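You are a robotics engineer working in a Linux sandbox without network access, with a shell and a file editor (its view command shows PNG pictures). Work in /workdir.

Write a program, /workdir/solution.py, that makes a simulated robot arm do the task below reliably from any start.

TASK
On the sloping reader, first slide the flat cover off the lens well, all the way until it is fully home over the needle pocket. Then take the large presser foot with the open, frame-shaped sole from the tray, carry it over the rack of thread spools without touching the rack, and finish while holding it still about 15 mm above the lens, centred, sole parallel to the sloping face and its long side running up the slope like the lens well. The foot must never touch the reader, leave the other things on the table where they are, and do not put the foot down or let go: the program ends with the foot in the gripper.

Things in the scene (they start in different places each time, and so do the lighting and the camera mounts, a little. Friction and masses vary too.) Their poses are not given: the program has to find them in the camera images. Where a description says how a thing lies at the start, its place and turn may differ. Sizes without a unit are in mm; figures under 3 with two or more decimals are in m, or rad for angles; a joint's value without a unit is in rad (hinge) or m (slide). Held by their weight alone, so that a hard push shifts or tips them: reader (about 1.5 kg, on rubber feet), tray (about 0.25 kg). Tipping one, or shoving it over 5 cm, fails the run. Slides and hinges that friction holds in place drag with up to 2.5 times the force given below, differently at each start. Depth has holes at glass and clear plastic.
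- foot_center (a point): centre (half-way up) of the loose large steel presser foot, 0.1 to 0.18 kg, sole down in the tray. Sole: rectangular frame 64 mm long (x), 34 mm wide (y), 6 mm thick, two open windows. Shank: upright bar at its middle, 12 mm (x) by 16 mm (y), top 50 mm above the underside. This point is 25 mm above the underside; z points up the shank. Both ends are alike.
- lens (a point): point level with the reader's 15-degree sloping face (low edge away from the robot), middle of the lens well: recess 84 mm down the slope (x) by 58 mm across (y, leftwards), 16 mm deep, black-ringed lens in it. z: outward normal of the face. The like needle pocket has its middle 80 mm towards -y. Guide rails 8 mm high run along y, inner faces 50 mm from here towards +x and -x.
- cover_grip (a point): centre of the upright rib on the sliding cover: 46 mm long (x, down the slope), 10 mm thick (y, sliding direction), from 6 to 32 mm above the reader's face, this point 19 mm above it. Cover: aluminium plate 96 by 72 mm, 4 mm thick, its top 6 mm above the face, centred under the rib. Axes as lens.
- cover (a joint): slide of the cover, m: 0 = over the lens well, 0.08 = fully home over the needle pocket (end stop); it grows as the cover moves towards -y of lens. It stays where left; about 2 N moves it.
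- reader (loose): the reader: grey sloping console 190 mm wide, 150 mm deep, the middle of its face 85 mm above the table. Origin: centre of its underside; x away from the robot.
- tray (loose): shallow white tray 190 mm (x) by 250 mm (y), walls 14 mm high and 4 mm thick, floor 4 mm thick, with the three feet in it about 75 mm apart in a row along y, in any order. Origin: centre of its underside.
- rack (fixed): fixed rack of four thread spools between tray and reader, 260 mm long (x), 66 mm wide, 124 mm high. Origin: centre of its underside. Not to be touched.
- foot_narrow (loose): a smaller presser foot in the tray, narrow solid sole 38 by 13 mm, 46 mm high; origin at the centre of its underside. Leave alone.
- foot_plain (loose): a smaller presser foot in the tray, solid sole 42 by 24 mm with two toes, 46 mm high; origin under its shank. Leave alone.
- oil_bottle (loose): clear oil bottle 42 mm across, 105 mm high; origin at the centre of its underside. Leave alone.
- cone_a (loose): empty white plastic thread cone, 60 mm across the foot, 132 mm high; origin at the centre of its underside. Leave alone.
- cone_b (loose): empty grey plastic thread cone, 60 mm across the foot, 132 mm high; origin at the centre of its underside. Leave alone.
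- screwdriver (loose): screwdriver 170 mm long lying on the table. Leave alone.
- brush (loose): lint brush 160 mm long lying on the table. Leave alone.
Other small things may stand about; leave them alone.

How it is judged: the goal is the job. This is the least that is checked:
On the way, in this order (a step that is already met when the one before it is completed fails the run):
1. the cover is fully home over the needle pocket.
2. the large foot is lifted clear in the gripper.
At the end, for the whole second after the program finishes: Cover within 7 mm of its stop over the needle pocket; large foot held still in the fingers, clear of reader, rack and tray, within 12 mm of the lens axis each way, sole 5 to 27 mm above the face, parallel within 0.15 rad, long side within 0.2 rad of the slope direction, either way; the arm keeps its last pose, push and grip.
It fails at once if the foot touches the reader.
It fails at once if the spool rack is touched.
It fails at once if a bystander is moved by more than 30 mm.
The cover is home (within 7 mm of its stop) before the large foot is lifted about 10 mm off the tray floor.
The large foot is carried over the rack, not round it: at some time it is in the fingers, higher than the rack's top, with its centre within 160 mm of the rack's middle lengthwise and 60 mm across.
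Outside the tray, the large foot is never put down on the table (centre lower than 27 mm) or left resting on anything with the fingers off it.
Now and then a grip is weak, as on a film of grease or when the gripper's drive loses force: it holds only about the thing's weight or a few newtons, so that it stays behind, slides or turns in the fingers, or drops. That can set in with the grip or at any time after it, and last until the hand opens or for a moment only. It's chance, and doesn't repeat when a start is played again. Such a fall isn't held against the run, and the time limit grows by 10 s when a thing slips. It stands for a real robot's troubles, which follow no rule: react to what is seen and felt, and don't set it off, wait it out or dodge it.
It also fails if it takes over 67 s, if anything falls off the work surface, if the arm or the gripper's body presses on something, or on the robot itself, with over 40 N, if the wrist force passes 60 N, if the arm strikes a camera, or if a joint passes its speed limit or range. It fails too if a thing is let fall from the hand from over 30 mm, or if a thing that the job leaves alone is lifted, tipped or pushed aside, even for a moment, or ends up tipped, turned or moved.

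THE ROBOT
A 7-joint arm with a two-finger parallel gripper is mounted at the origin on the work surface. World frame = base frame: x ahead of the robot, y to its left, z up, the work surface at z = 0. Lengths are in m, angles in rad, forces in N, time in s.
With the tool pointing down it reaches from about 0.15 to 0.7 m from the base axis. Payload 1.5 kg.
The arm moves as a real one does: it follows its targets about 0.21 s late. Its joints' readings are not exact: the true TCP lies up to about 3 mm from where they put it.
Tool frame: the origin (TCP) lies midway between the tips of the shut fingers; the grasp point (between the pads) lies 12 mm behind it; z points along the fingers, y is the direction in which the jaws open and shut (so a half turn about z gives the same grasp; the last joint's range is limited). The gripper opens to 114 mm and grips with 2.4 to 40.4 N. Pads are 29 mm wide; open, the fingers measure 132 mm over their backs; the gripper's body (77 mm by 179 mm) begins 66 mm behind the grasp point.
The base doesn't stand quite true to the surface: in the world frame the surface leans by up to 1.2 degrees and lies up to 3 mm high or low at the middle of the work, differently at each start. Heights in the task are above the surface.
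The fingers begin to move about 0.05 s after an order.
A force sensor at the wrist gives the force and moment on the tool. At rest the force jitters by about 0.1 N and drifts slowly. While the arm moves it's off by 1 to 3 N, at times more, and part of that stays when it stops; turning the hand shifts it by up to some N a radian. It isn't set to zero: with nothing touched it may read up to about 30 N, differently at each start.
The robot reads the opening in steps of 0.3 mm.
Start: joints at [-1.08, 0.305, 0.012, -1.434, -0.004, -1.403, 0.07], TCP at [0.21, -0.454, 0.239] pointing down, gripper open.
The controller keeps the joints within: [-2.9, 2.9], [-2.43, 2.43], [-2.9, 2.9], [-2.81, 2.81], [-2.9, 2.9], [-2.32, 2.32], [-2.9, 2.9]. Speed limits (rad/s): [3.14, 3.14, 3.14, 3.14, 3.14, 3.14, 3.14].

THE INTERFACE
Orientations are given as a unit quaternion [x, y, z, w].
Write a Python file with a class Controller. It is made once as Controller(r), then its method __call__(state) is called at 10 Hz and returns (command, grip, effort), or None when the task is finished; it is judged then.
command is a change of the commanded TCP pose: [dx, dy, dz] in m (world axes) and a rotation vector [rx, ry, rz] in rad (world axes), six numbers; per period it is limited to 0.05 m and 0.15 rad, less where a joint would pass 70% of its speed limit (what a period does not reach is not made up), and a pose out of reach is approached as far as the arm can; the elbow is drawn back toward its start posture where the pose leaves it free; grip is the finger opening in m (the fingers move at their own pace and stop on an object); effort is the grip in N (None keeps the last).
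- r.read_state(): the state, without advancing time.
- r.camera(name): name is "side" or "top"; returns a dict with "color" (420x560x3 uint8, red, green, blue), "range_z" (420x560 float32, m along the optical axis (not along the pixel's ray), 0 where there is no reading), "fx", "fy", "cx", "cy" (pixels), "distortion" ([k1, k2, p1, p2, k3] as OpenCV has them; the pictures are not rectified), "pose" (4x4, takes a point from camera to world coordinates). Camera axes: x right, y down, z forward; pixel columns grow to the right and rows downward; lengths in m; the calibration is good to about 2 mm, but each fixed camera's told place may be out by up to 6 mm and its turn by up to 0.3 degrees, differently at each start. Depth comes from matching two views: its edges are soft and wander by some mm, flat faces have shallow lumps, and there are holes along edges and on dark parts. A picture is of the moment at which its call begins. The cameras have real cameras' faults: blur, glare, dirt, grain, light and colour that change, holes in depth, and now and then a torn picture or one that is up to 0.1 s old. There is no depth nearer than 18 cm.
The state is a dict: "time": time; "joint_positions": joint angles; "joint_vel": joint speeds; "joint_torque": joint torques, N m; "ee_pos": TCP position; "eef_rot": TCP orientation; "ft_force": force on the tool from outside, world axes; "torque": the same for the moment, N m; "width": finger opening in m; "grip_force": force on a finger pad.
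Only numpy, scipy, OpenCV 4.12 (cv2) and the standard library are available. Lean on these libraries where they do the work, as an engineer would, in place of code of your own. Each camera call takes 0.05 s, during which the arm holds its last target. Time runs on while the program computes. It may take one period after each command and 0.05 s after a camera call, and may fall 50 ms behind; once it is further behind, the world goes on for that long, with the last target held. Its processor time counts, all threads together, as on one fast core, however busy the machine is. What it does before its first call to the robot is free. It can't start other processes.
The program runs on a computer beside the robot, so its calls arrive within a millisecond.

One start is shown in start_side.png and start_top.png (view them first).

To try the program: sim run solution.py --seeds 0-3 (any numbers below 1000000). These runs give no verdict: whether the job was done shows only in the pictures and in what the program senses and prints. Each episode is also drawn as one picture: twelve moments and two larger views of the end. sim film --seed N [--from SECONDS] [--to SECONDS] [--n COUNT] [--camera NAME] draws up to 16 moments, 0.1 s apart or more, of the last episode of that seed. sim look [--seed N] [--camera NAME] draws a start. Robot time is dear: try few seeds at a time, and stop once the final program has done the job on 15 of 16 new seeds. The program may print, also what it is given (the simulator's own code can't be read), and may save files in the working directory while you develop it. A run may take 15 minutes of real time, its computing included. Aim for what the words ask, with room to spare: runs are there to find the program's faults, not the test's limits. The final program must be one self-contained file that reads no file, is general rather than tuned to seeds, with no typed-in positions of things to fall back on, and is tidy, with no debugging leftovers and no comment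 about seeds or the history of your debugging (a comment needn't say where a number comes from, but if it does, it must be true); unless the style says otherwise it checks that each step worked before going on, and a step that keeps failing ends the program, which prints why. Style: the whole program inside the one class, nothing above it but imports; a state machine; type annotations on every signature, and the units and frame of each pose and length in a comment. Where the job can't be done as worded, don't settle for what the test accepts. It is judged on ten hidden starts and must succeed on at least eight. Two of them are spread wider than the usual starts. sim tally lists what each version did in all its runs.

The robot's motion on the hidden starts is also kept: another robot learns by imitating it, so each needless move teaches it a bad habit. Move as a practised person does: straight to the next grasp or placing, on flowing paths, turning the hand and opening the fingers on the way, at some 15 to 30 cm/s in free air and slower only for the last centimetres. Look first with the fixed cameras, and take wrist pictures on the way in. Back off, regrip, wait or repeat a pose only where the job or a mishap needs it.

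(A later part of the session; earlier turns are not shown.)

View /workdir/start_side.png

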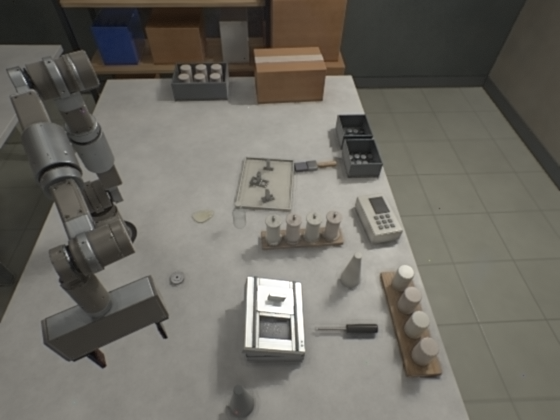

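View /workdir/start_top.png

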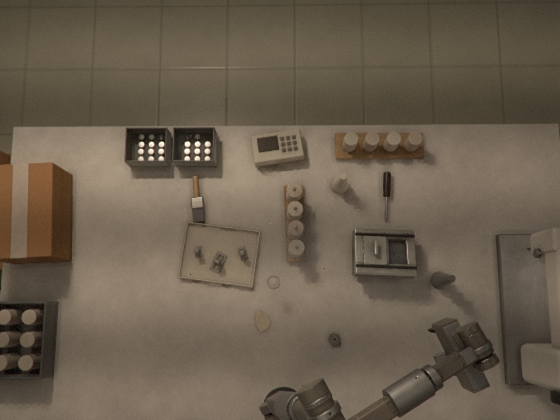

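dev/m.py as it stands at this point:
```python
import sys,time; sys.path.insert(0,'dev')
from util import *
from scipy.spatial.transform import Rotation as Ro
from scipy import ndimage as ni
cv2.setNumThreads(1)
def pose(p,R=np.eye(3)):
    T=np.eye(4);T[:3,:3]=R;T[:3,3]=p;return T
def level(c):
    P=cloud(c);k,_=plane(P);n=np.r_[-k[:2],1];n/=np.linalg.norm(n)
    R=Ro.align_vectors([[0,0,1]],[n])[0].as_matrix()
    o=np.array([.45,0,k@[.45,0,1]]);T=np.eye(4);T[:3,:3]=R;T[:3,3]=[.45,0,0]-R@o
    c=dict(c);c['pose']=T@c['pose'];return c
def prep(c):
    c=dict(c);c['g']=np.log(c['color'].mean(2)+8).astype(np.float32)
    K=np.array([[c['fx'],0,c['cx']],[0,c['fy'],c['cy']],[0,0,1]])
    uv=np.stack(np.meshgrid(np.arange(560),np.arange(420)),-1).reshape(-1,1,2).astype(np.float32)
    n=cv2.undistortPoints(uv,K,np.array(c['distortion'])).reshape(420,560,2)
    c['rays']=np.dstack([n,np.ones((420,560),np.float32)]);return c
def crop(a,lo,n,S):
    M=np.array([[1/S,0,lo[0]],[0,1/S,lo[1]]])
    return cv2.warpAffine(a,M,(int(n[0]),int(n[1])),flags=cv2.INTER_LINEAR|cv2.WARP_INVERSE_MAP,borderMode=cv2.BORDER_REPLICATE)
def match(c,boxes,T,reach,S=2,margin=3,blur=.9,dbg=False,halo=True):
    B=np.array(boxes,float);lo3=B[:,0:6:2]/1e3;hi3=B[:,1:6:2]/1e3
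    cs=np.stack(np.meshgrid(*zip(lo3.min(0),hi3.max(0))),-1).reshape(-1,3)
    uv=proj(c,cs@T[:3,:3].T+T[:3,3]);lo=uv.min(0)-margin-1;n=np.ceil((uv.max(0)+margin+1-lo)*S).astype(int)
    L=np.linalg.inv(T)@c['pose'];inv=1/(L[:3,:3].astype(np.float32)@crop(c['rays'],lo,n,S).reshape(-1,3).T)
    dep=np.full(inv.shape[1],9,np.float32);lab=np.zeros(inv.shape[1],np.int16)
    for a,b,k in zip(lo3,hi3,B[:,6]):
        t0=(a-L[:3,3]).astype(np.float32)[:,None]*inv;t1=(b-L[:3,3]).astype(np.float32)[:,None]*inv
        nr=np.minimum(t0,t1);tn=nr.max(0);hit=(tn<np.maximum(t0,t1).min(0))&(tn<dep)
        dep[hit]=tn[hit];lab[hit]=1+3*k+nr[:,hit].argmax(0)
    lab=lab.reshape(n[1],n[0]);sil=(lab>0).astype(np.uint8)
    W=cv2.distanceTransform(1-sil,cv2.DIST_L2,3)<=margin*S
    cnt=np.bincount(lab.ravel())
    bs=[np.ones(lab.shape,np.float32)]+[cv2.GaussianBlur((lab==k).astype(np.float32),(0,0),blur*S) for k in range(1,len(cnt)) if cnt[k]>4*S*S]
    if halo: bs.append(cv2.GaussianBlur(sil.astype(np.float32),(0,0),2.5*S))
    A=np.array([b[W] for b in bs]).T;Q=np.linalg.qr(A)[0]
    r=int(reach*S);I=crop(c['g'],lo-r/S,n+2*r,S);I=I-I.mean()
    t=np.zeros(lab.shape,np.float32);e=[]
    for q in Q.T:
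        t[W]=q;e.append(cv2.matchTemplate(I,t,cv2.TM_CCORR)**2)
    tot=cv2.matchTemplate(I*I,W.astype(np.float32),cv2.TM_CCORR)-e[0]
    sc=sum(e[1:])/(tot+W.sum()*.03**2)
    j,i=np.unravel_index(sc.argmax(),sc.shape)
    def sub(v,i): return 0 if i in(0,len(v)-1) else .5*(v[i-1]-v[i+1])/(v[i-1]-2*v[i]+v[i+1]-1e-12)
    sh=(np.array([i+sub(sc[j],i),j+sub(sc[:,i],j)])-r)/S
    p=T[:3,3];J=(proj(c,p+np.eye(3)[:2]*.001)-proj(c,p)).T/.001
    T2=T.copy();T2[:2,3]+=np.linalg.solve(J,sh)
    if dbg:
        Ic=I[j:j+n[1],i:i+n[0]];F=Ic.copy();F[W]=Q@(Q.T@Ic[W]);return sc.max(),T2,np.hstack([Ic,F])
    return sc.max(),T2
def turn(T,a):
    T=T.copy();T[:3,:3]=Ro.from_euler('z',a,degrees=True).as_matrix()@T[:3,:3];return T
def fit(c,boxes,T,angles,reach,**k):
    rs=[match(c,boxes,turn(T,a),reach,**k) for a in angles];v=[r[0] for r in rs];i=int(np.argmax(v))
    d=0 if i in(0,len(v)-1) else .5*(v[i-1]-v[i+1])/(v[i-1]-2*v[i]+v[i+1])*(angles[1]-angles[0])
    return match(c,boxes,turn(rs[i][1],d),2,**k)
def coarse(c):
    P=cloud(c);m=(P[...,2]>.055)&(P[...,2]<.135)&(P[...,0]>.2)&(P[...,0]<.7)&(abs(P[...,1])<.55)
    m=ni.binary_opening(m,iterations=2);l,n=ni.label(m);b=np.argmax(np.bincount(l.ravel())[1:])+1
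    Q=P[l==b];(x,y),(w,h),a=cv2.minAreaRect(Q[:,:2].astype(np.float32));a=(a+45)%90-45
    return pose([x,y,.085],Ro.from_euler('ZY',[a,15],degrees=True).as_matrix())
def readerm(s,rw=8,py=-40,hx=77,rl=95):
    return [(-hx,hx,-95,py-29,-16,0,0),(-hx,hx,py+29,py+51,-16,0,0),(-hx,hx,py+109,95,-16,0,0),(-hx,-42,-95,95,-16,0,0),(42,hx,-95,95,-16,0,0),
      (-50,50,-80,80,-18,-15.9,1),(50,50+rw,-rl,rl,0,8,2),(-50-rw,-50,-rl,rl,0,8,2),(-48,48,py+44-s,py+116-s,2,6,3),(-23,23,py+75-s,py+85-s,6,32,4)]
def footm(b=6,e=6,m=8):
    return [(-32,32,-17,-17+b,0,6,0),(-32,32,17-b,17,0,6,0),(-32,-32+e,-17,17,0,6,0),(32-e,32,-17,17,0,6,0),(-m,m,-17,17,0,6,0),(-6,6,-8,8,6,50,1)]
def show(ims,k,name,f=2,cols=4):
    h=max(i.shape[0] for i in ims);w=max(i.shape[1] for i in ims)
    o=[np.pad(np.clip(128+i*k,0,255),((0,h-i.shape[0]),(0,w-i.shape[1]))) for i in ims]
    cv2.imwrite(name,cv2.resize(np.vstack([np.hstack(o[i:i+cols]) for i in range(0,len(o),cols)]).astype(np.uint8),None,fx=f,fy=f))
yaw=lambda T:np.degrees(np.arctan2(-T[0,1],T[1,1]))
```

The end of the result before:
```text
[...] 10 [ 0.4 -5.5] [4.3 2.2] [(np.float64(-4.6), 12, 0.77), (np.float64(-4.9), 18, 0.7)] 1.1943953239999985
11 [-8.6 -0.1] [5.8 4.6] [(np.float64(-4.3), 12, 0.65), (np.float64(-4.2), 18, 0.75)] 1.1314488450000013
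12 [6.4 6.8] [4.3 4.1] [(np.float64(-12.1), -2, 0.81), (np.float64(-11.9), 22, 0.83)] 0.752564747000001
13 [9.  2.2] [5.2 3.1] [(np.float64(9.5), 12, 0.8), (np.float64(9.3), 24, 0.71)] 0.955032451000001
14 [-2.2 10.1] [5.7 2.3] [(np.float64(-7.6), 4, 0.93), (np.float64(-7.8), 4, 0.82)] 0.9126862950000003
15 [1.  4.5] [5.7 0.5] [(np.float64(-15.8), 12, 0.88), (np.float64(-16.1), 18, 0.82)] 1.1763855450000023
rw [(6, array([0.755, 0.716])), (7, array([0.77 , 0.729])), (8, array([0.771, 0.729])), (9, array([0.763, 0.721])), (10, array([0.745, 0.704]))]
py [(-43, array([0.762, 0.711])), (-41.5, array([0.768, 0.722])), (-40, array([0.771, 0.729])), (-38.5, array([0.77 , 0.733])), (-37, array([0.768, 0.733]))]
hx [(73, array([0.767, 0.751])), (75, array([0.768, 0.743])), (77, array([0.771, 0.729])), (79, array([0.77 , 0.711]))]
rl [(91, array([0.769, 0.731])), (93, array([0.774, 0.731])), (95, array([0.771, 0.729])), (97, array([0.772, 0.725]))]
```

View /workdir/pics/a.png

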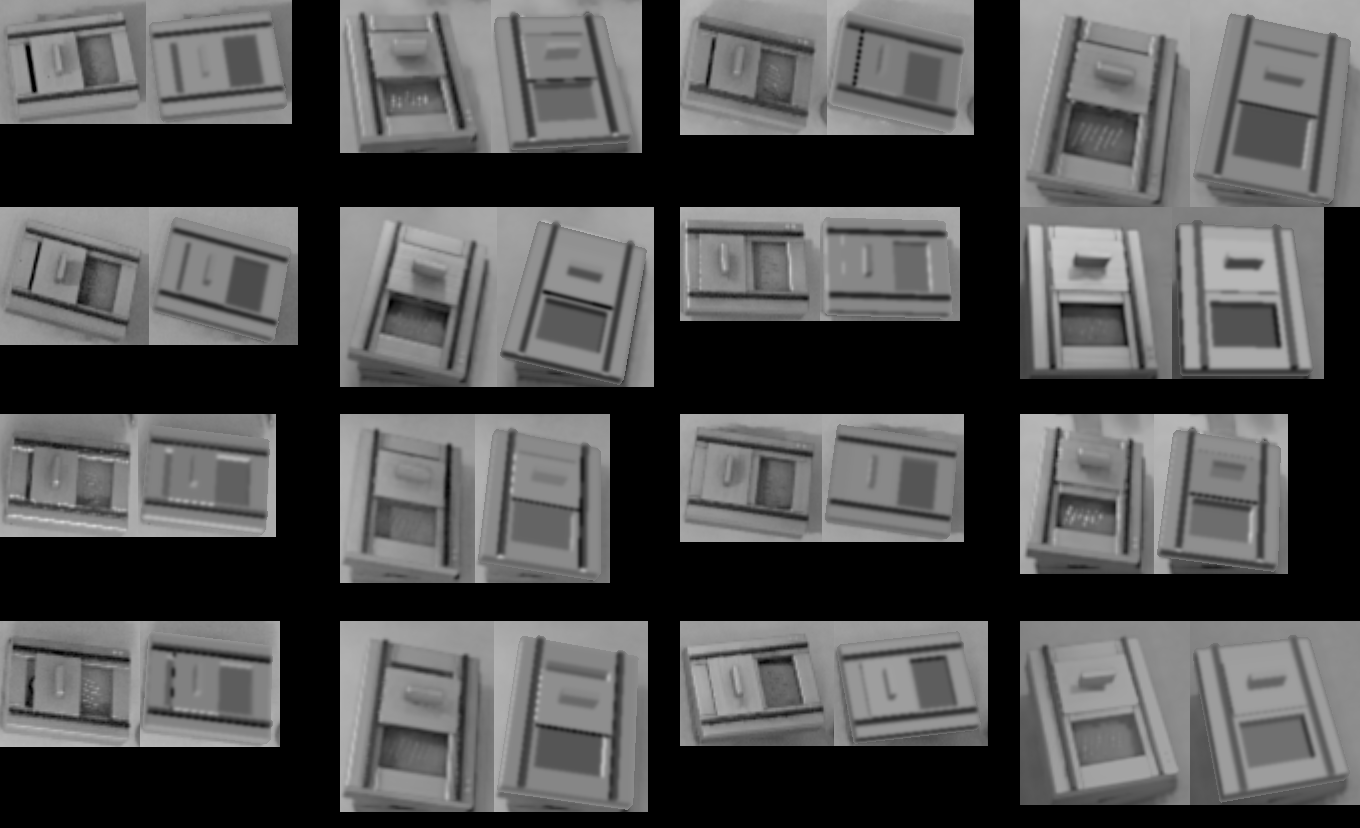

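```bash
cd /workdir; cat > dev/t2.py <<'E'
from m import *
tr=[(88,160),(142,160),(106,163),(130,140),(117,145),(88,172),(130,160),(152,155),(118,152),(97,165),(157,135),(158,137),(78,160),(123,127),(98,165),(137,160)]
rd=pickle.load(open('dev/rd.pkl','rb'))
ims=[];out=[];hm=[]
for s in range(16):
    (ct,Tt,_,_),(cs,Ts,_,_)=rd[s]
    ct['pose'][:2,3]+=(Ts-Tt)[:2,3]
    u,v=tr[s][0]+70,tr[s][1]+110
    p=np.nanmedian(cloud(ct)[v-2:v+3,u-2:u+3].reshape(-1,3),0);p[2]=.004
    t=time.process_time()
    sc,T=fit(ct,footm(),pose(p),np.arange(-100,101,10),45)
    t=time.process_time()-t
    a=fit(ct,footm(),T,[-6,-3,0,3,6],2,S=3,dbg=True);b=fit(cs,footm(),T,[-8,-4,0,4,8],4,S=3,dbg=True)
    print(s,round(sc,2),round(a[0],2),round(b[0],2),np.round(a[1][:2,3]*1e3),np.round((a[1]-b[1])[:2,3]*1e3,1),round(yaw(a[1]),1),round(yaw(b[1]),1),round(t,2))
    ims+=[a[2],b[2]];out.append([(ct,a[1]),(cs,b[1])])
    g=np.stack(np.meshgrid(np.arange(150,-150,-2),np.arange(130,-130,-2)),-1)[...,::-1]/1000+p[:2]
    for c in (ct,cs):
        uv=proj(c,np.dstack([g,np.full(g.shape[:2],.03)])).astype(np.float32)
        hm.append(cm(cv2.remap(cloud(c)[...,2].astype(np.float32),uv,None,cv2.INTER_LINEAR),-.01,.05))
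cv2.imwrite('pics/b.png',np.vstack([np.hstack(hm[i:i+8]) for i in range(0,32,8)]))
pickle.dump(out,open('dev/ft.pkl','wb'))
show(ims,150,'pics/a.png',1.3,6)
for key,vals in dict(b=[4,5,6,7,8],e=[4,5,6,7,8],m=[5,6,7,8,9,10]).items():
    print(key,[(v,np.round(np.mean([[match(c,footm(**{key:v}),T,2,S=3)[0] for c,T in r] for r in out],0),3)) for v in vals])
print([(v,np.round(np.mean([[match(c,footm(),T,2,S=3,blur=v)[0] for c,T in r] for r in out],0),3)) for v in (.4,.55,.7,.9,1.1)])
E
OMP_NUM_THREADS=1 python3 dev/t2.py
```

View /workdir/pics/a.png

View /workdir/pics/b.png

```text
0 0.81 0.81 0.55 [427. 362.] [ 0.9 -0.9] 37.9 26.8 0.13
1 0.78 0.77 0.53 [449. 210.] [-0.9  6.4] -28.6 -33.7 0.15
2 0.82 0.82 0.57 [418. 315.] [-9.2 -1.2] -84.6 -98.6 0.16
3 0.8 0.81 0.47 [466. 276.] [-6.6  2.8] 26.6 28.6 0.16
4 0.87 0.87 0.8 [505. 309.] [ 3.2 -7.3] -88.9 -89.1 0.18
5 0.83 0.84 0.57 [414. 442.] [  6.8 -13.6] 24.4 14.7 0.14
6 0.82 0.82 0.68 [455. 326.] [3.1 4.2] 1.3 -8.9 0.13
7 0.82 0.82 0.68 [447. 274.] [-5.9 -1.9] -2.1 -0.1 0.15
8 0.78 0.78 0.69 [447. 202.] [-1.8  7.2] 30.3 38.0 0.16
9 0.76 0.76 0.7 [461. 413.] [  7.3 -13.2] 20.9 16.8 0.18
10 0.82 0.82 0.68 [501. 234.] [ 2.8 -0.6] -14.3 -9.3 0.14
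11 0.78 0.78 0.66 [507. 183.] [-3.5  6.2] 23.3 25.3 0.14
12 0.79 0.8 0.41 [432. 404.] [-0.4 18.9] 8.6 14.7 0.17
13 0.73 0.73 0.5 [519. 204.] [-1.5 -1.4] 0.8 10.8 0.17
14 0.77 0.76 0.57 [376. 346.] [-0.4 -2. ] -30.4 -38.3 0.16
15 0.72 0.73 0.69 [417. 321.] [-7.5  1.7] -0.0 -3.2 0.16
Traceback (most recent call last):
  File "/workdir/dev/t2.py", line 22, in <module>
    show(ims,150,'pics/a.png',1.3,6)
    ~~~~^^^^^^^^^^^^^^^^^^^^^^^^^^^^
  File "/workdir/dev/m.py", line 71, in show
    cv2.imwrite(name,cv2.resize(np.vstack([np.hstack(o[i:i+cols]) for i in range(0,len(o),cols)]).astype(np.uint8),None,fx=f,fy=f))
                                ~~~~~~~~~^^^^^^^^^^^^^^^^^^^^^^^^^^^^^^^^^^^^^^^^^^^^^^^^^^^^^^^^
ValueError: all the input array dimensions except for the concatenation axis must match exactly, but along dimension 1, the array at index 0 has size 1140 and the array at index 5 has size 380
```

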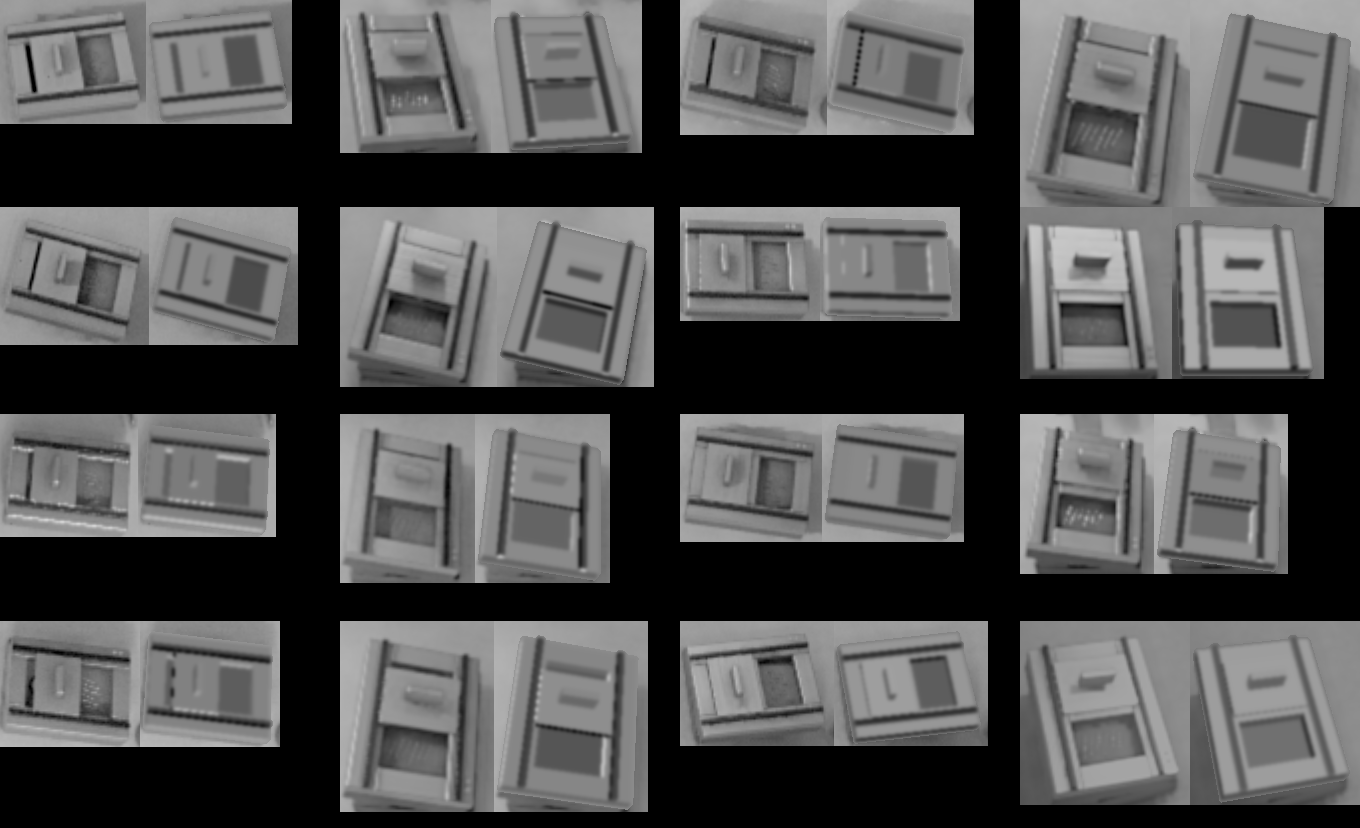

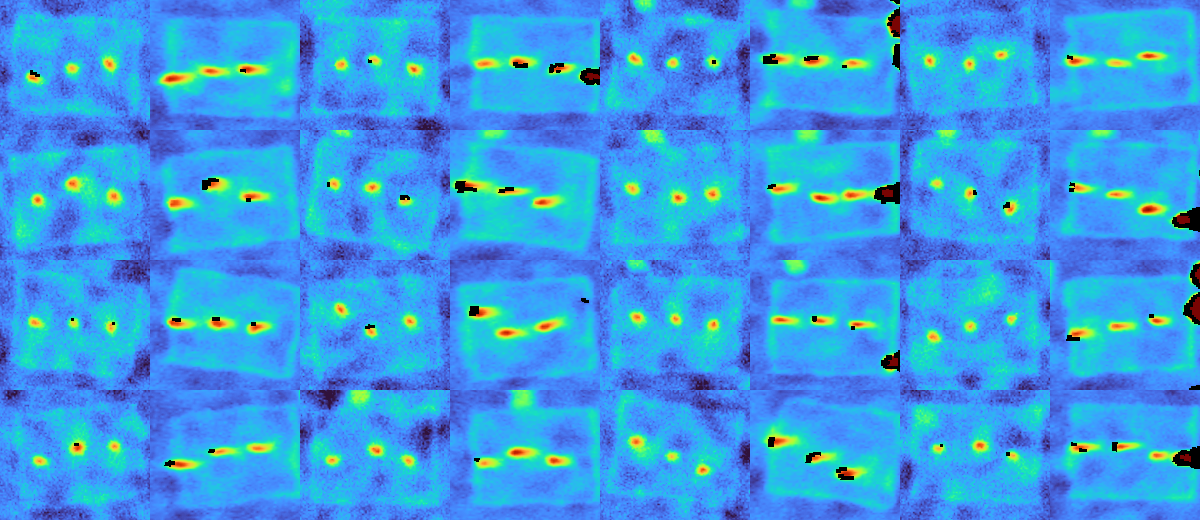

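```bash
cd /workdir; python3 - <<'E'
s=open('dev/m.py').read()
s=s.replace("dbg=False,halo=True)","dbg=False,halo=False,hp=0)")
s=s.replace("    A=np.array([b[W]","    if hp: bs=bs[:1]+[b-cv2.GaussianBlur(b,(0,0),hp*S,borderType=cv2.BORDER_CONSTANT) for b in bs[1:]]\n    A=np.array([b[W]")
s=s.replace("I=crop(c['g'],lo","g=c['g'] if not hp else c.setdefault(('hp',hp),None)\n    if g is None: g=c[('hp',hp)]=c['g']-cv2.GaussianBlur(c['g'],(0,0),hp)\n    I=crop(g,lo")
s=s.replace("W.sum()*.03**2","W.sum()*.02**2")
s+='''
def bumps(c):
    P=cloud(c);z=P[...,2].astype(np.float32);ok=np.isfinite(z).astype(np.float32);z0=np.nan_to_num(z)
    f=lambda s:cv2.GaussianBlur(z0,(0,0),s)/np.maximum(cv2.GaussianBlur(ok,(0,0),s),1e-3)
    zs=f(1.3);ring=cv2.morphologyEx(zs,cv2.MORPH_OPEN,np.ones((13,13)))
    m=(zs==cv2.dilate(zs,np.ones((13,13))))&(zs-ring>.012)&(zs<.06)&(abs(ring)<.015)
    out=[]
    for v,u in zip(*np.nonzero(m)):
        d=c['pose'][:3,:3]@c['rays'][v,u];o=c['pose'][:3,3];p=o+d*(.035-o[2])/d[2]
        if .2<p[0]<.7 and abs(p[1])<.6: out.append((p,(zs-ring)[v,u]))
    return out
'''
open('dev/m.py','w').write(s)
E
cat > dev/t2.py <<'E'
from m import *
rd=pickle.load(open('dev/rd.pkl','rb'))
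ims=[];out=[]
for s in range(16):
    (ct,Tt,_,_),(cs,Ts,_,_)=rd[s]
    ct['pose'][:2,3]+=(Ts-Tt)[:2,3]
    print('seed',s);best=None
    for p,h in bumps(ct):
        p[2]=.004;l=[]
        for hp in(1.2,2,3.5):
            sc,T=fit(ct,footm(),pose(p),np.arange(-100,101,10),2,hp=hp,blur=.7,margin=2)
            s2,T2=match(cs,footm(),T,3,hp=hp,blur=.7,margin=2)
            l.append('%.2f %.2f %4.0f'%(sc,s2,yaw(T)))
            if hp==2 and(best is None or sc>best[0]):best=(sc,T,p)
        print('  ',np.round(p[:2]*1e3),round(h*1e3),' | '.join(l))
    k=dict(S=3,dbg=True,hp=2,blur=.7,margin=2)
    a=fit(ct,footm(),best[1],[-6,-3,0,3,6],2,**k);b=fit(cs,footm(),best[1],[-8,-4,0,4,8],4,**k)
    print('  =>',np.round((a[1][:2,3]-best[2][:2])*1e3,1),np.round((a[1]-b[1])[:2,3]*1e3,1),round(yaw(a[1]),1),round(yaw(b[1]),1))
    ims+=[a[2],b[2]];out.append([(ct,a[1]),(cs,b[1])])
pickle.dump(out,open('dev/ft.pkl','wb'))
show(ims,250,'pics/a.png',1.2,8)
k=dict(S=3,hp=2,margin=2)
for key,vals in dict(b=[4,5,6,7,8],e=[4,5,6,7,8],m=[5,6,7,8,9,10]).items():
    print(key,[(v,np.round(np.mean([[match(c,footm(**{key:v}),T,2,blur=.7,**k)[0] for c,T in r] for r in out],0),3)) for v in vals])
print([(v,np.round(np.mean([[match(c,footm(),T,2,blur=v,**k)[0] for c,T in r] for r in out],0),3)) for v in (.4,.55,.7,.9,1.1)])
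E
OMP_NUM_THREADS=1 python3 dev/t2.py
```

View /workdir/pics/a.png

```text
seed 0
   [665. 377.] 13 0.20 0.17  -81 | 0.23 0.16  -82 | 0.24 0.19  -86
   [605. 372.] 13 0.19 0.23    3 | 0.32 0.23  -88 | 0.37 0.28  -73
   [434. 303.] 27 0.16 0.37  -29 | 0.18 0.30   39 | 0.42 0.39   37
   [425. 377.] 25 0.15 0.21   40 | 0.34 0.25   40 | 0.56 0.34   38
   [409. 453.] 28 0.35 0.38  -26 | 0.34 0.46  -25 | 0.32 0.43   46
  => [  5.4 -15.8] [ 3.7 -8.7] 34.1 48.1
seed 1
   [681. 326.] 16 0.12 0.18  -77 | 0.21 0.23   11 | 0.32 0.33   11
   [447. 216.] 20 0.30 0.28   58 | 0.45 0.32   56 | 0.52 0.37   56
   [439. 281.] 25 0.24 0.17  -17 | 0.28 0.21  -20 | 0.28 0.25  -70
   [429. 137.] 26 0.17 0.32 -100 | 0.21 0.31   60 | 0.13 0.33   58
  => [ 4.9 -8.3] [-10.8 -16.1] 53.2 64.3
seed 2
   [596. 385.] 14 0.33 0.22  -89 | 0.30 0.16  -91 | 0.37 0.22 -100
   [433. 406.] 27 0.39 0.45   -9 | 0.41 0.51   -9 | 0.38 0.56   -7
   [424. 328.] 27 0.31 0.38   24 | 0.47 0.51   24 | 0.63 0.63   22
   [425. 249.] 24 0.19 0.38    7 | 0.19 0.43    5 | 0.28 0.40  -78
  => [-6.3 -8. ] [-5.5 -0.6] 27.3 24.8
seed 3
   [675. 346.] 13 0.25 0.23  -80 | 0.26 0.25  -82 | 0.24 0.27    1
   [497. 226.] 24 0.17 0.22  -80 | 0.23 0.31  -72 | 0.21 0.33   27
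   [483. 370.] 25 0.25 0.15  -46 | 0.27 0.21  -26 | 0.29 0.27  -22
   [479. 291.] 25 0.21 0.26   -8 | 0.25 0.30  -90 | 0.24 0.38  -90
  => [-1.4 -7.5] [3.4 9.3] -31.9 -33.9
seed 4
   [685. 252.] 18 0.18 0.18  -90 | 0.21 0.18  -89 | 0.25 0.20  -89
   [637. 254.] 14 0.17 0.28    2 | 0.20 0.29 -100 | 0.25 0.39 -100
   [504. 312.] 26 0.45 0.61  -88 | 0.60 0.66  -88 | 0.65 0.71  -88
   [479. 229.] 27 0.19 0.16  -22 | 0.27 0.19  -89 | 0.38 0.22  -88
   [470. 380.] 27 0.28 0.27   26 | 0.39 0.35   27 | 0.74 0.47  -61
  => [ 0.2 -3.1] [ 2.9 -6.6] -87.0 -87.1
seed 5
   [653. 433.] 15 0.26 0.14 -100 | 0.28 0.14   -0 | 0.32 0.21   -0
   [556. 450.] 14 0.26 0.26    1 | 0.36 0.32   -2 | 0.42 0.33   -5
   [412. 459.] 25 0.20 0.27   -1 | 0.23 0.35    2 | 0.54 0.56  -52
   [404. 382.] 28 0.31 0.23  -87 | 0.28 0.39  -87 | 0.30 0.44 -100
   [381. 317.] 24 0.28 0.54  -11 | 0.36 0.66  -10 | 0.39 0.69  -10
  => [  6.4 -10.8] [  1.  -17.2] -4.5 -3.7
seed 6
   [600. 306.] 15 0.20 0.18  -87 | 0.15 0.16  -82 | 0.19 0.16  -81
   [445. 329.] 24 0.27 0.21    3 | 0.40 0.23    4 | 0.54 0.37  -86
   [438. 170.] 26 0.22 0.20  -79 | 0.36 0.17  -89 | 0.47 0.20  -89
   [427. 237.] 27 0.20 0.65  -20 | 0.27 0.70  -20 | 0.25 0.28   17
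  => [ 7.8 -7.2] [3.2 2.4] 0.7 -3.6
seed 7
   [570. 250.] 15 0.23 0.19 -100 | 0.30 0.17  -94 | 0.25 0.22 -100
   [464. 274.] 21 0.23 0.15  -20 | 0.26 0.15  -15 | 0.34 0.26  -87
   [443. 207.] 26 0.25 0.25  -81 | 0.53 0.33  -75 | 0.63 0.37  -76
   [413. 128.] 27 0.25 0.44   43 | 0.41 0.46   42 | 0.39 0.43   42
  => [-14.9 -11.2] [-10.8  -6.9] -75.3 -67.3
seed 8
   [700. 344.] 16 0.25 0.28  -10 | 0.29 0.34  -11 | 0.35 0.34  -11
   [666. 339.] 13 0.19 0.28   -8 | 0.25 0.31   -8 | 0.34 0.34  -16
   [454. 354.] 23 0.25 0.33  -31 | 0.35 0.36  -31 | 0.30 0.28   20
   [452. 273.] 21 0.21 0.12  -66 | 0.29 0.18  -65 | 0.29 0.44  -22
   [444. 201.] 23 0.10 0.14   12 | 0.12 0.18   13 | 0.20 0.21   23
  => [1.3 1.2] [2.7 4.8] -27.2 -25.6
seed 9
   [457. 437.] 26 0.40 0.60  -51 | 0.43 0.63  -52 | 0.41 0.66  -54
   [433. 299.] 26 0.29 0.26  -57 | 0.28 0.61    3 | 0.30 0.66    3
   [412. 374.] 27 0.34 0.50   13 | 0.37 0.63   11 | 0.42 0.58  -76
   [ 218. -158.] 16 0.13 0.17  -87 | 0.19 0.22  -87 | 0.18 0.27  -81
  => [ 0.3 -9.2] [  6.7 -10.6] -51.9 -50.7
seed 10
   [667. 248.] 17 0.19 0.15  -79 | 0.19 0.16  -82 | 0.26 0.32    9
   [502. 238.] 27 0.24 0.16  -86 | 0.24 0.22  -89 | 0.27 0.29  -89
   [497. 161.] 24 0.32 0.24  -32 | 0.44 0.34  -32 | 0.48 0.40  -32
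   [486.  88.] 24 0.44 0.59    3 | 0.58 0.67    2 | 0.57 0.59    2
  => [ 3.2 -5. ] [1.  0.3] 4.2 2.5
seed 11
   [525. 108.] 22 0.33 0.23  -28 | 0.50 0.30  -29 | 0.52 0.28  -32
   [509. 191.] 23 0.16 0.11  -10 | 0.20 0.17    5 | 0.34 0.23   11
   [489. 264.] 25 0.20 0.51    7 | 0.24 0.53    6 | 0.16 0.52   11
   [ 224. -160.] 13 0.17 0.10   34 | 0.29 0.15   32 | 0.31 0.17   33
  => [ 4.5 -7.4] [ 6.4 -2.8] -32.5 -25.9
seed 12
   [666. 333.] 16 0.28 0.24  -73 | 0.37 0.21  -74 | 0.42 0.21  -75
   [626. 308.] 15 0.23 0.19    9 | 0.34 0.32    7 | 0.38 0.41    7
   [441. 335.] 23 0.39 0.16   10 | 0.40 0.16   11 | 0.29 0.25   13
   [437. 409.] 30 0.37 0.25    3 | 0.46 0.28    4 | 0.51 0.29    4
   [411. 486.] 26 0.23 0.66  -18 | 0.25 0.68  -19 | 0.22 0.69  -23
  => [-4.1 -6.2] [-5.9 26.5] 1.4 11.6
seed 13
   [692. 310.] 15 0.22 0.18    5 | 0.28 0.21    4 | 0.35 0.31  -90
   [543. 282.] 29 0.53 0.48   -1 | 0.60 0.48   -1 | 0.61 0.49   -2
   [522. 219.] 24 0.37 0.37   30 | 0.38 0.42   30 | 0.45 0.54    5
   [520. 371.] 24 0.37 0.26   10 | 0.40 0.34    9 | 0.40 0.38    7
  => [-5.7  4.4] [1.7 5.4] -2.5 -3.0
seed 14
   [640. 294.] 15 0.24 0.35  -10 | 0.32 0.38  -11 | 0.32 0.37  -18
   [412. 417.] 27 0.28 0.21  -30 | 0.30 0.26  -32 | 0.41 0.33   22
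   [385. 347.] 21 0.15 0.29   -6 | 0.36 0.37  -68 | 0.47 0.44  -67
   [357. 284.] 27 0.32 0.73  -19 | 0.36 0.74  -17 | 0.27 0.71  -17
  => [-5.6 -5.3] [-1.3  0.2] -16.9 -17.7
seed 15
   [669. 320.] 14 0.24 0.16  -17 | 0.21 0.21  -14 | 0.32 0.26   73
   [611. 331.] 13 0.21 0.24   74 | 0.22 0.34 -100 | 0.35 0.41   73
   [429. 238.] 29 0.31 0.27   17 | 0.37 0.35   17 | 0.35 0.48   11
   [424. 320.] 22 0.30 0.27 -100 | 0.34 0.29  -79 | 0.51 0.26    4
   [410. 171.] 20 0.29 0.18   -2 | 0.27 0.22   -2 | 0.24 0.35  -90
  => [-3.3 -1.2] [-3.4 -1.5] 13.8 9.1
b [(4, array([0.43 , 0.424])), (5, array([0.445, 0.435])), (6, array([0.461, 0.445])), (7, array([0.475, 0.453])), (8, array([0.482, 0.456]))]
e [(4, array([0.45 , 0.431])), (5, array([0.455, 0.438])), (6, array([0.461, 0.445])), (7, array([0.463, 0.45 ])), (8, array([0.463, 0.453]))]
m [(5, array([0.446, 0.44 ])), (6, array([0.455, 0.444])), (7, array([0.458, 0.445])), (8, array([0.461, 0.445])), (9, array([0.461, 0.444])), (10, array([0.458, 0.44 ]))]
[(0.4, array([0.414, 0.396])), (0.55, array([0.444, 0.425])), (0.7, array([0.461, 0.445])), (0.9, array([0.468, 0.459])), (1.1, array([0.464, 0.465]))]
```

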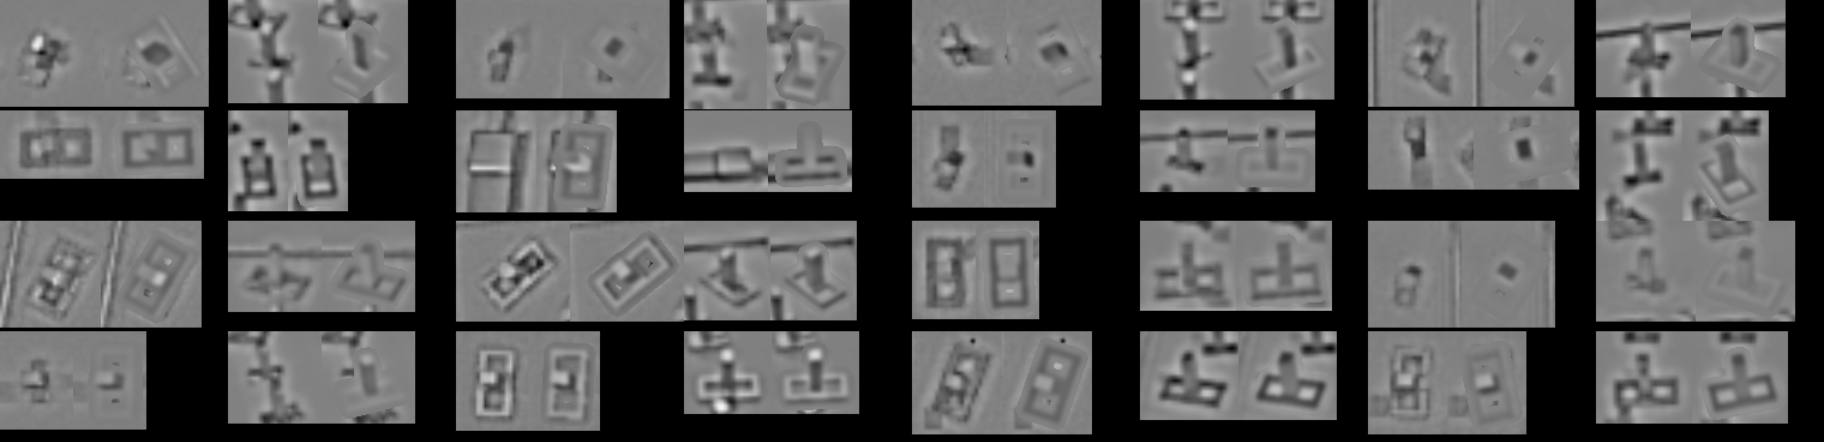

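```bash
cd /workdir; cat >> dev/m.py <<'E'
def grads(c,sig=.5):
    g=cv2.GaussianBlur(c['g'],(0,0),sig) if sig else c['g']
    c['grad']=np.dstack([cv2.Scharr(g,-1,1,0),cv2.Scharr(g,-1,0,1)])/32
def escore(c,segs,T,shifts,n=5,mode='geo',cap=.15):
    # segs (E,2,3) mm ; shifts (K,3) world m
    S=np.array(segs,float)/1e3@T[:3,:3].T+T[:3,3]
    f=(np.arange(n)+.5)/n;P=S[:,:1]+(S[:,1:]-S[:,:1])*f[:,None]
    uv=proj(c,P);t=uv[:,-1]-uv[:,0];t/=np.linalg.norm(t,axis=1,keepdims=True)
    d=proj(c,T[:3,3]+shifts)-proj(c,T[:3,3])
    m=(uv.reshape(1,-1,2)+d[:,None]).astype(np.float32)
    G=cv2.remap(c['grad'],m,None,cv2.INTER_LINEAR).reshape(len(shifts),len(S),n,2)
    gn=G[...,1]*t[:,0,None]-G[...,0]*t[:,1,None];gt=G[...,0]*t[:,0,None]+G[...,1]*t[:,1,None]
    e=np.maximum(np.abs(gn.mean(2))-.5*np.abs(gt).mean(2),0)
    return (np.sqrt(e).mean(1))**2 if mode=='sqrt' else np.exp(np.log(e+.005).mean(1))-.005
def grid(r,s):
    a=np.arange(-r,r+s/2,s)/1e3;g=np.stack(np.meshgrid(a,a,[0]),-1).reshape(-1,3);return g
def efit(c,segs,T,angs,sh,**k):
    v=np.array([escore(c,segs,turn(T,a),sh,**k) for a in angs]);i,j=np.unravel_index(v.argmax(),v.shape)
    T=turn(T,angs[i]);T[:3,3]+=sh[j];return v.max(),T
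def outline(x,y,z):
    o=[]
    for sx in(1,-1):
        o.append([(sx*x,-y+2,z),(sx*x,y-2,z)])
        for sy in(1,-1): o.append([(sx*6,sy*y,z),(sx*(x-2),sy*y,z)])
    return o
E
cat > dev/t3.py <<'E'
from m import *
rd=pickle.load(open('dev/rd.pkl','rb'))
ims=[];out=[]
for s in range(16):
    (ct,Tt,_,_),(cs,Ts,_,_)=rd[s]
    ct['pose'][:2,3]+=(Ts-Tt)[:2,3];grads(ct,0);grads(cs,0)
    res=[]
    for p,h in bumps(ct):
        p[2]=.004;t=time.process_time()
        sc,T=efit(ct,outline(32,17,4),pose(p),np.arange(-90,90,5),grid(9,1.5))
        t=time.process_time()-t
        res.append((sc,T,p,h))
    res.sort(key=lambda r:-r[0])
    T=res[0][1]
    k=dict(S=3,dbg=True,hp=3,blur=.9,margin=2)
    sc,T=efit(ct,outline(32,17,4),T,np.arange(-5,5.1,1),grid(2,.5))
    a=fit(ct,footm(),T,[-6,-3,0,3,6],1,**k);b=fit(cs,footm(),T,[-8,-4,0,4,8],3,**k)
    print(s,' '.join('%.3f(%d)'%(r[0],r[3]*1e3) for r in res[:4]),'|bump',np.round((T[:2,3]-res[0][2][:2])*1e3,1),'reg',np.round((a[1]-T)[:2,3]*1e3,1),'side',np.round((b[1]-T)[:2,3]*1e3,1),round(yaw(T),1),round(yaw(a[1]),1),round(yaw(b[1]),1),'%.2f %.2f'%(a[0],b[0]),round(t,3))
    ims+=[a[2],b[2]];out.append([(ct,T),(cs,b[1])])
pickle.dump(out,open('dev/ft.pkl','wb'))
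show(ims,250,'pics/a.png',1.2,8)
k=dict(S=3,hp=3,margin=2)
for key,vals in dict(b=[4,5,6,7,8],e=[4,5,6,7,8],m=[5,6,7,8,9,10]).items():
    print(key,[(v,np.round(np.mean([[match(c,footm(**{key:v}),T,1,blur=.8,**k)[0] for c,T in r] for r in out],0),3)) for v in vals])
E
OMP_NUM_THREADS=1 python3 dev/t3.py
```

View /workdir/pics/a.png

```text
0 0.086(27) 0.051(12) 0.050(13) 0.037(24) |bump [  2.5 -10.5] reg [ 3.6 -9. ] side [-6.6  6.1] -25.0 -31.0 -27.4 0.33 0.53 0.015
1 0.073(26) 0.052(16) 0.038(24) 0.030(20) |bump [ 2. -5.] reg [ 9.9 -7. ] side [-0.7  2.4] -10.0 -16.0 -11.9 0.35 0.70 0.013
2 0.102(13) 0.091(27) 0.038(23) 0.030(27) |bump [-10.    5.5] reg [-5.  -4.3] side [-1.5  3.4] 1.0 0.4 -7.0 0.35 0.31 0.016
3 0.092(13) 0.049(23) 0.033(25) 0.031(25) |bump [-2.5  1. ] reg [-6.1 -5.8] side [-2.7 -4.2] 5.0 1.7 2.6 0.35 0.34 0.019
4 0.126(26) 0.051(17) 0.050(27) 0.048(14) |bump [ 0.5 -3.5] reg [-0.2  0.3] side [-3.2  7.4] -88.0 -87.4 -87.4 0.72 0.75 0.02
5 0.076(23) 0.060(14) 0.043(14) 0.032(25) |bump [ 3.5 -8. ] reg [-3.3  5.2] side [-3.9 12.5] -15.0 -12.4 -14.6 0.41 0.72 0.019
6 0.103(27) 0.043(26) 0.039(15) 0.039(23) |bump [ 0.  -2.5] reg [-1.  -0.2] side [3.1 1.2] -16.0 -18.4 -15.1 0.21 0.78 0.02
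7 0.109(14) 0.107(26) 0.038(20) 0.021(25) |bump [6. 3.] reg [ 3.5 -2.3] side [9.9 4. ] 1.0 -5.0 -7.0 0.20 0.47 0.019
8 0.071(22) 0.043(15) 0.041(22) 0.032(13) |bump [ 7.  -0.5] reg [-5.   1.5] side [-7.8 -2.7] -27.0 -30.0 -24.8 0.32 0.39 0.02
9 0.078(26) 0.029(15) 0.027(25) 0.019(26) |bump [-8.5 -7. ] reg [ 9.3 -2.8] side [1.8 6.5] -50.0 -52.5 -49.4 0.42 0.66 0.02
10 0.142(24) 0.046(16) 0.044(26) 0.037(23) |bump [ 2.  -5.5] reg [0.9 0.5] side [0.4 0.2] 2.0 2.3 1.9 0.64 0.63 0.02
11 0.088(25) 0.037(22) 0.020(21) 0.020(13) |bump [ 0. -2.] reg [-0.4  0.4] side [ 0.7 -1.5] 9.0 6.4 11.5 0.19 0.57 0.019
12 0.066(26) 0.065(15) 0.032(15) 0.029(23) |bump [-6.5 -8.5] reg [6.1 2.4] side [0.2 7.4] -17.0 -18.1 -17.9 0.20 0.72 0.02
13 0.080(29) 0.078(14) 0.028(24) 0.024(23) |bump [-5.   5.5] reg [-1.1 -1.6] side [-2.5 -8.3] -4.0 -4.6 -4.1 0.60 0.53 0.017
14 0.116(26) 0.042(27) 0.040(14) 0.029(21) |bump [-5.5 -5. ] reg [-0.1 -0.5] side [0.9 0.3] -18.0 -15.6 -18.2 0.27 0.74 0.02
15 0.073(14) 0.057(28) 0.052(12) 0.045(20) |bump [10.5 -3.5] reg [-4.  -1.4] side [-10.1  -8.4] -16.0 -15.6 -8.0 0.24 0.31 0.02
b [(4, array([0.263, 0.523])), (5, array([0.284, 0.539])), (6, array([0.301, 0.562])), (7, array([0.315, 0.572])), (8, array([0.325, 0.588]))]
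e [(4, array([0.29 , 0.536])), (5, array([0.294, 0.549])), (6, array([0.301, 0.562])), (7, array([0.31 , 0.574])), (8, array([0.316, 0.58 ]))]
m [(5, array([0.298, 0.542])), (6, array([0.301, 0.554])), (7, array([0.302, 0.559])), (8, array([0.301, 0.562])), (9, array([0.303, 0.564])), (10, array([0.306, 0.568]))]
```

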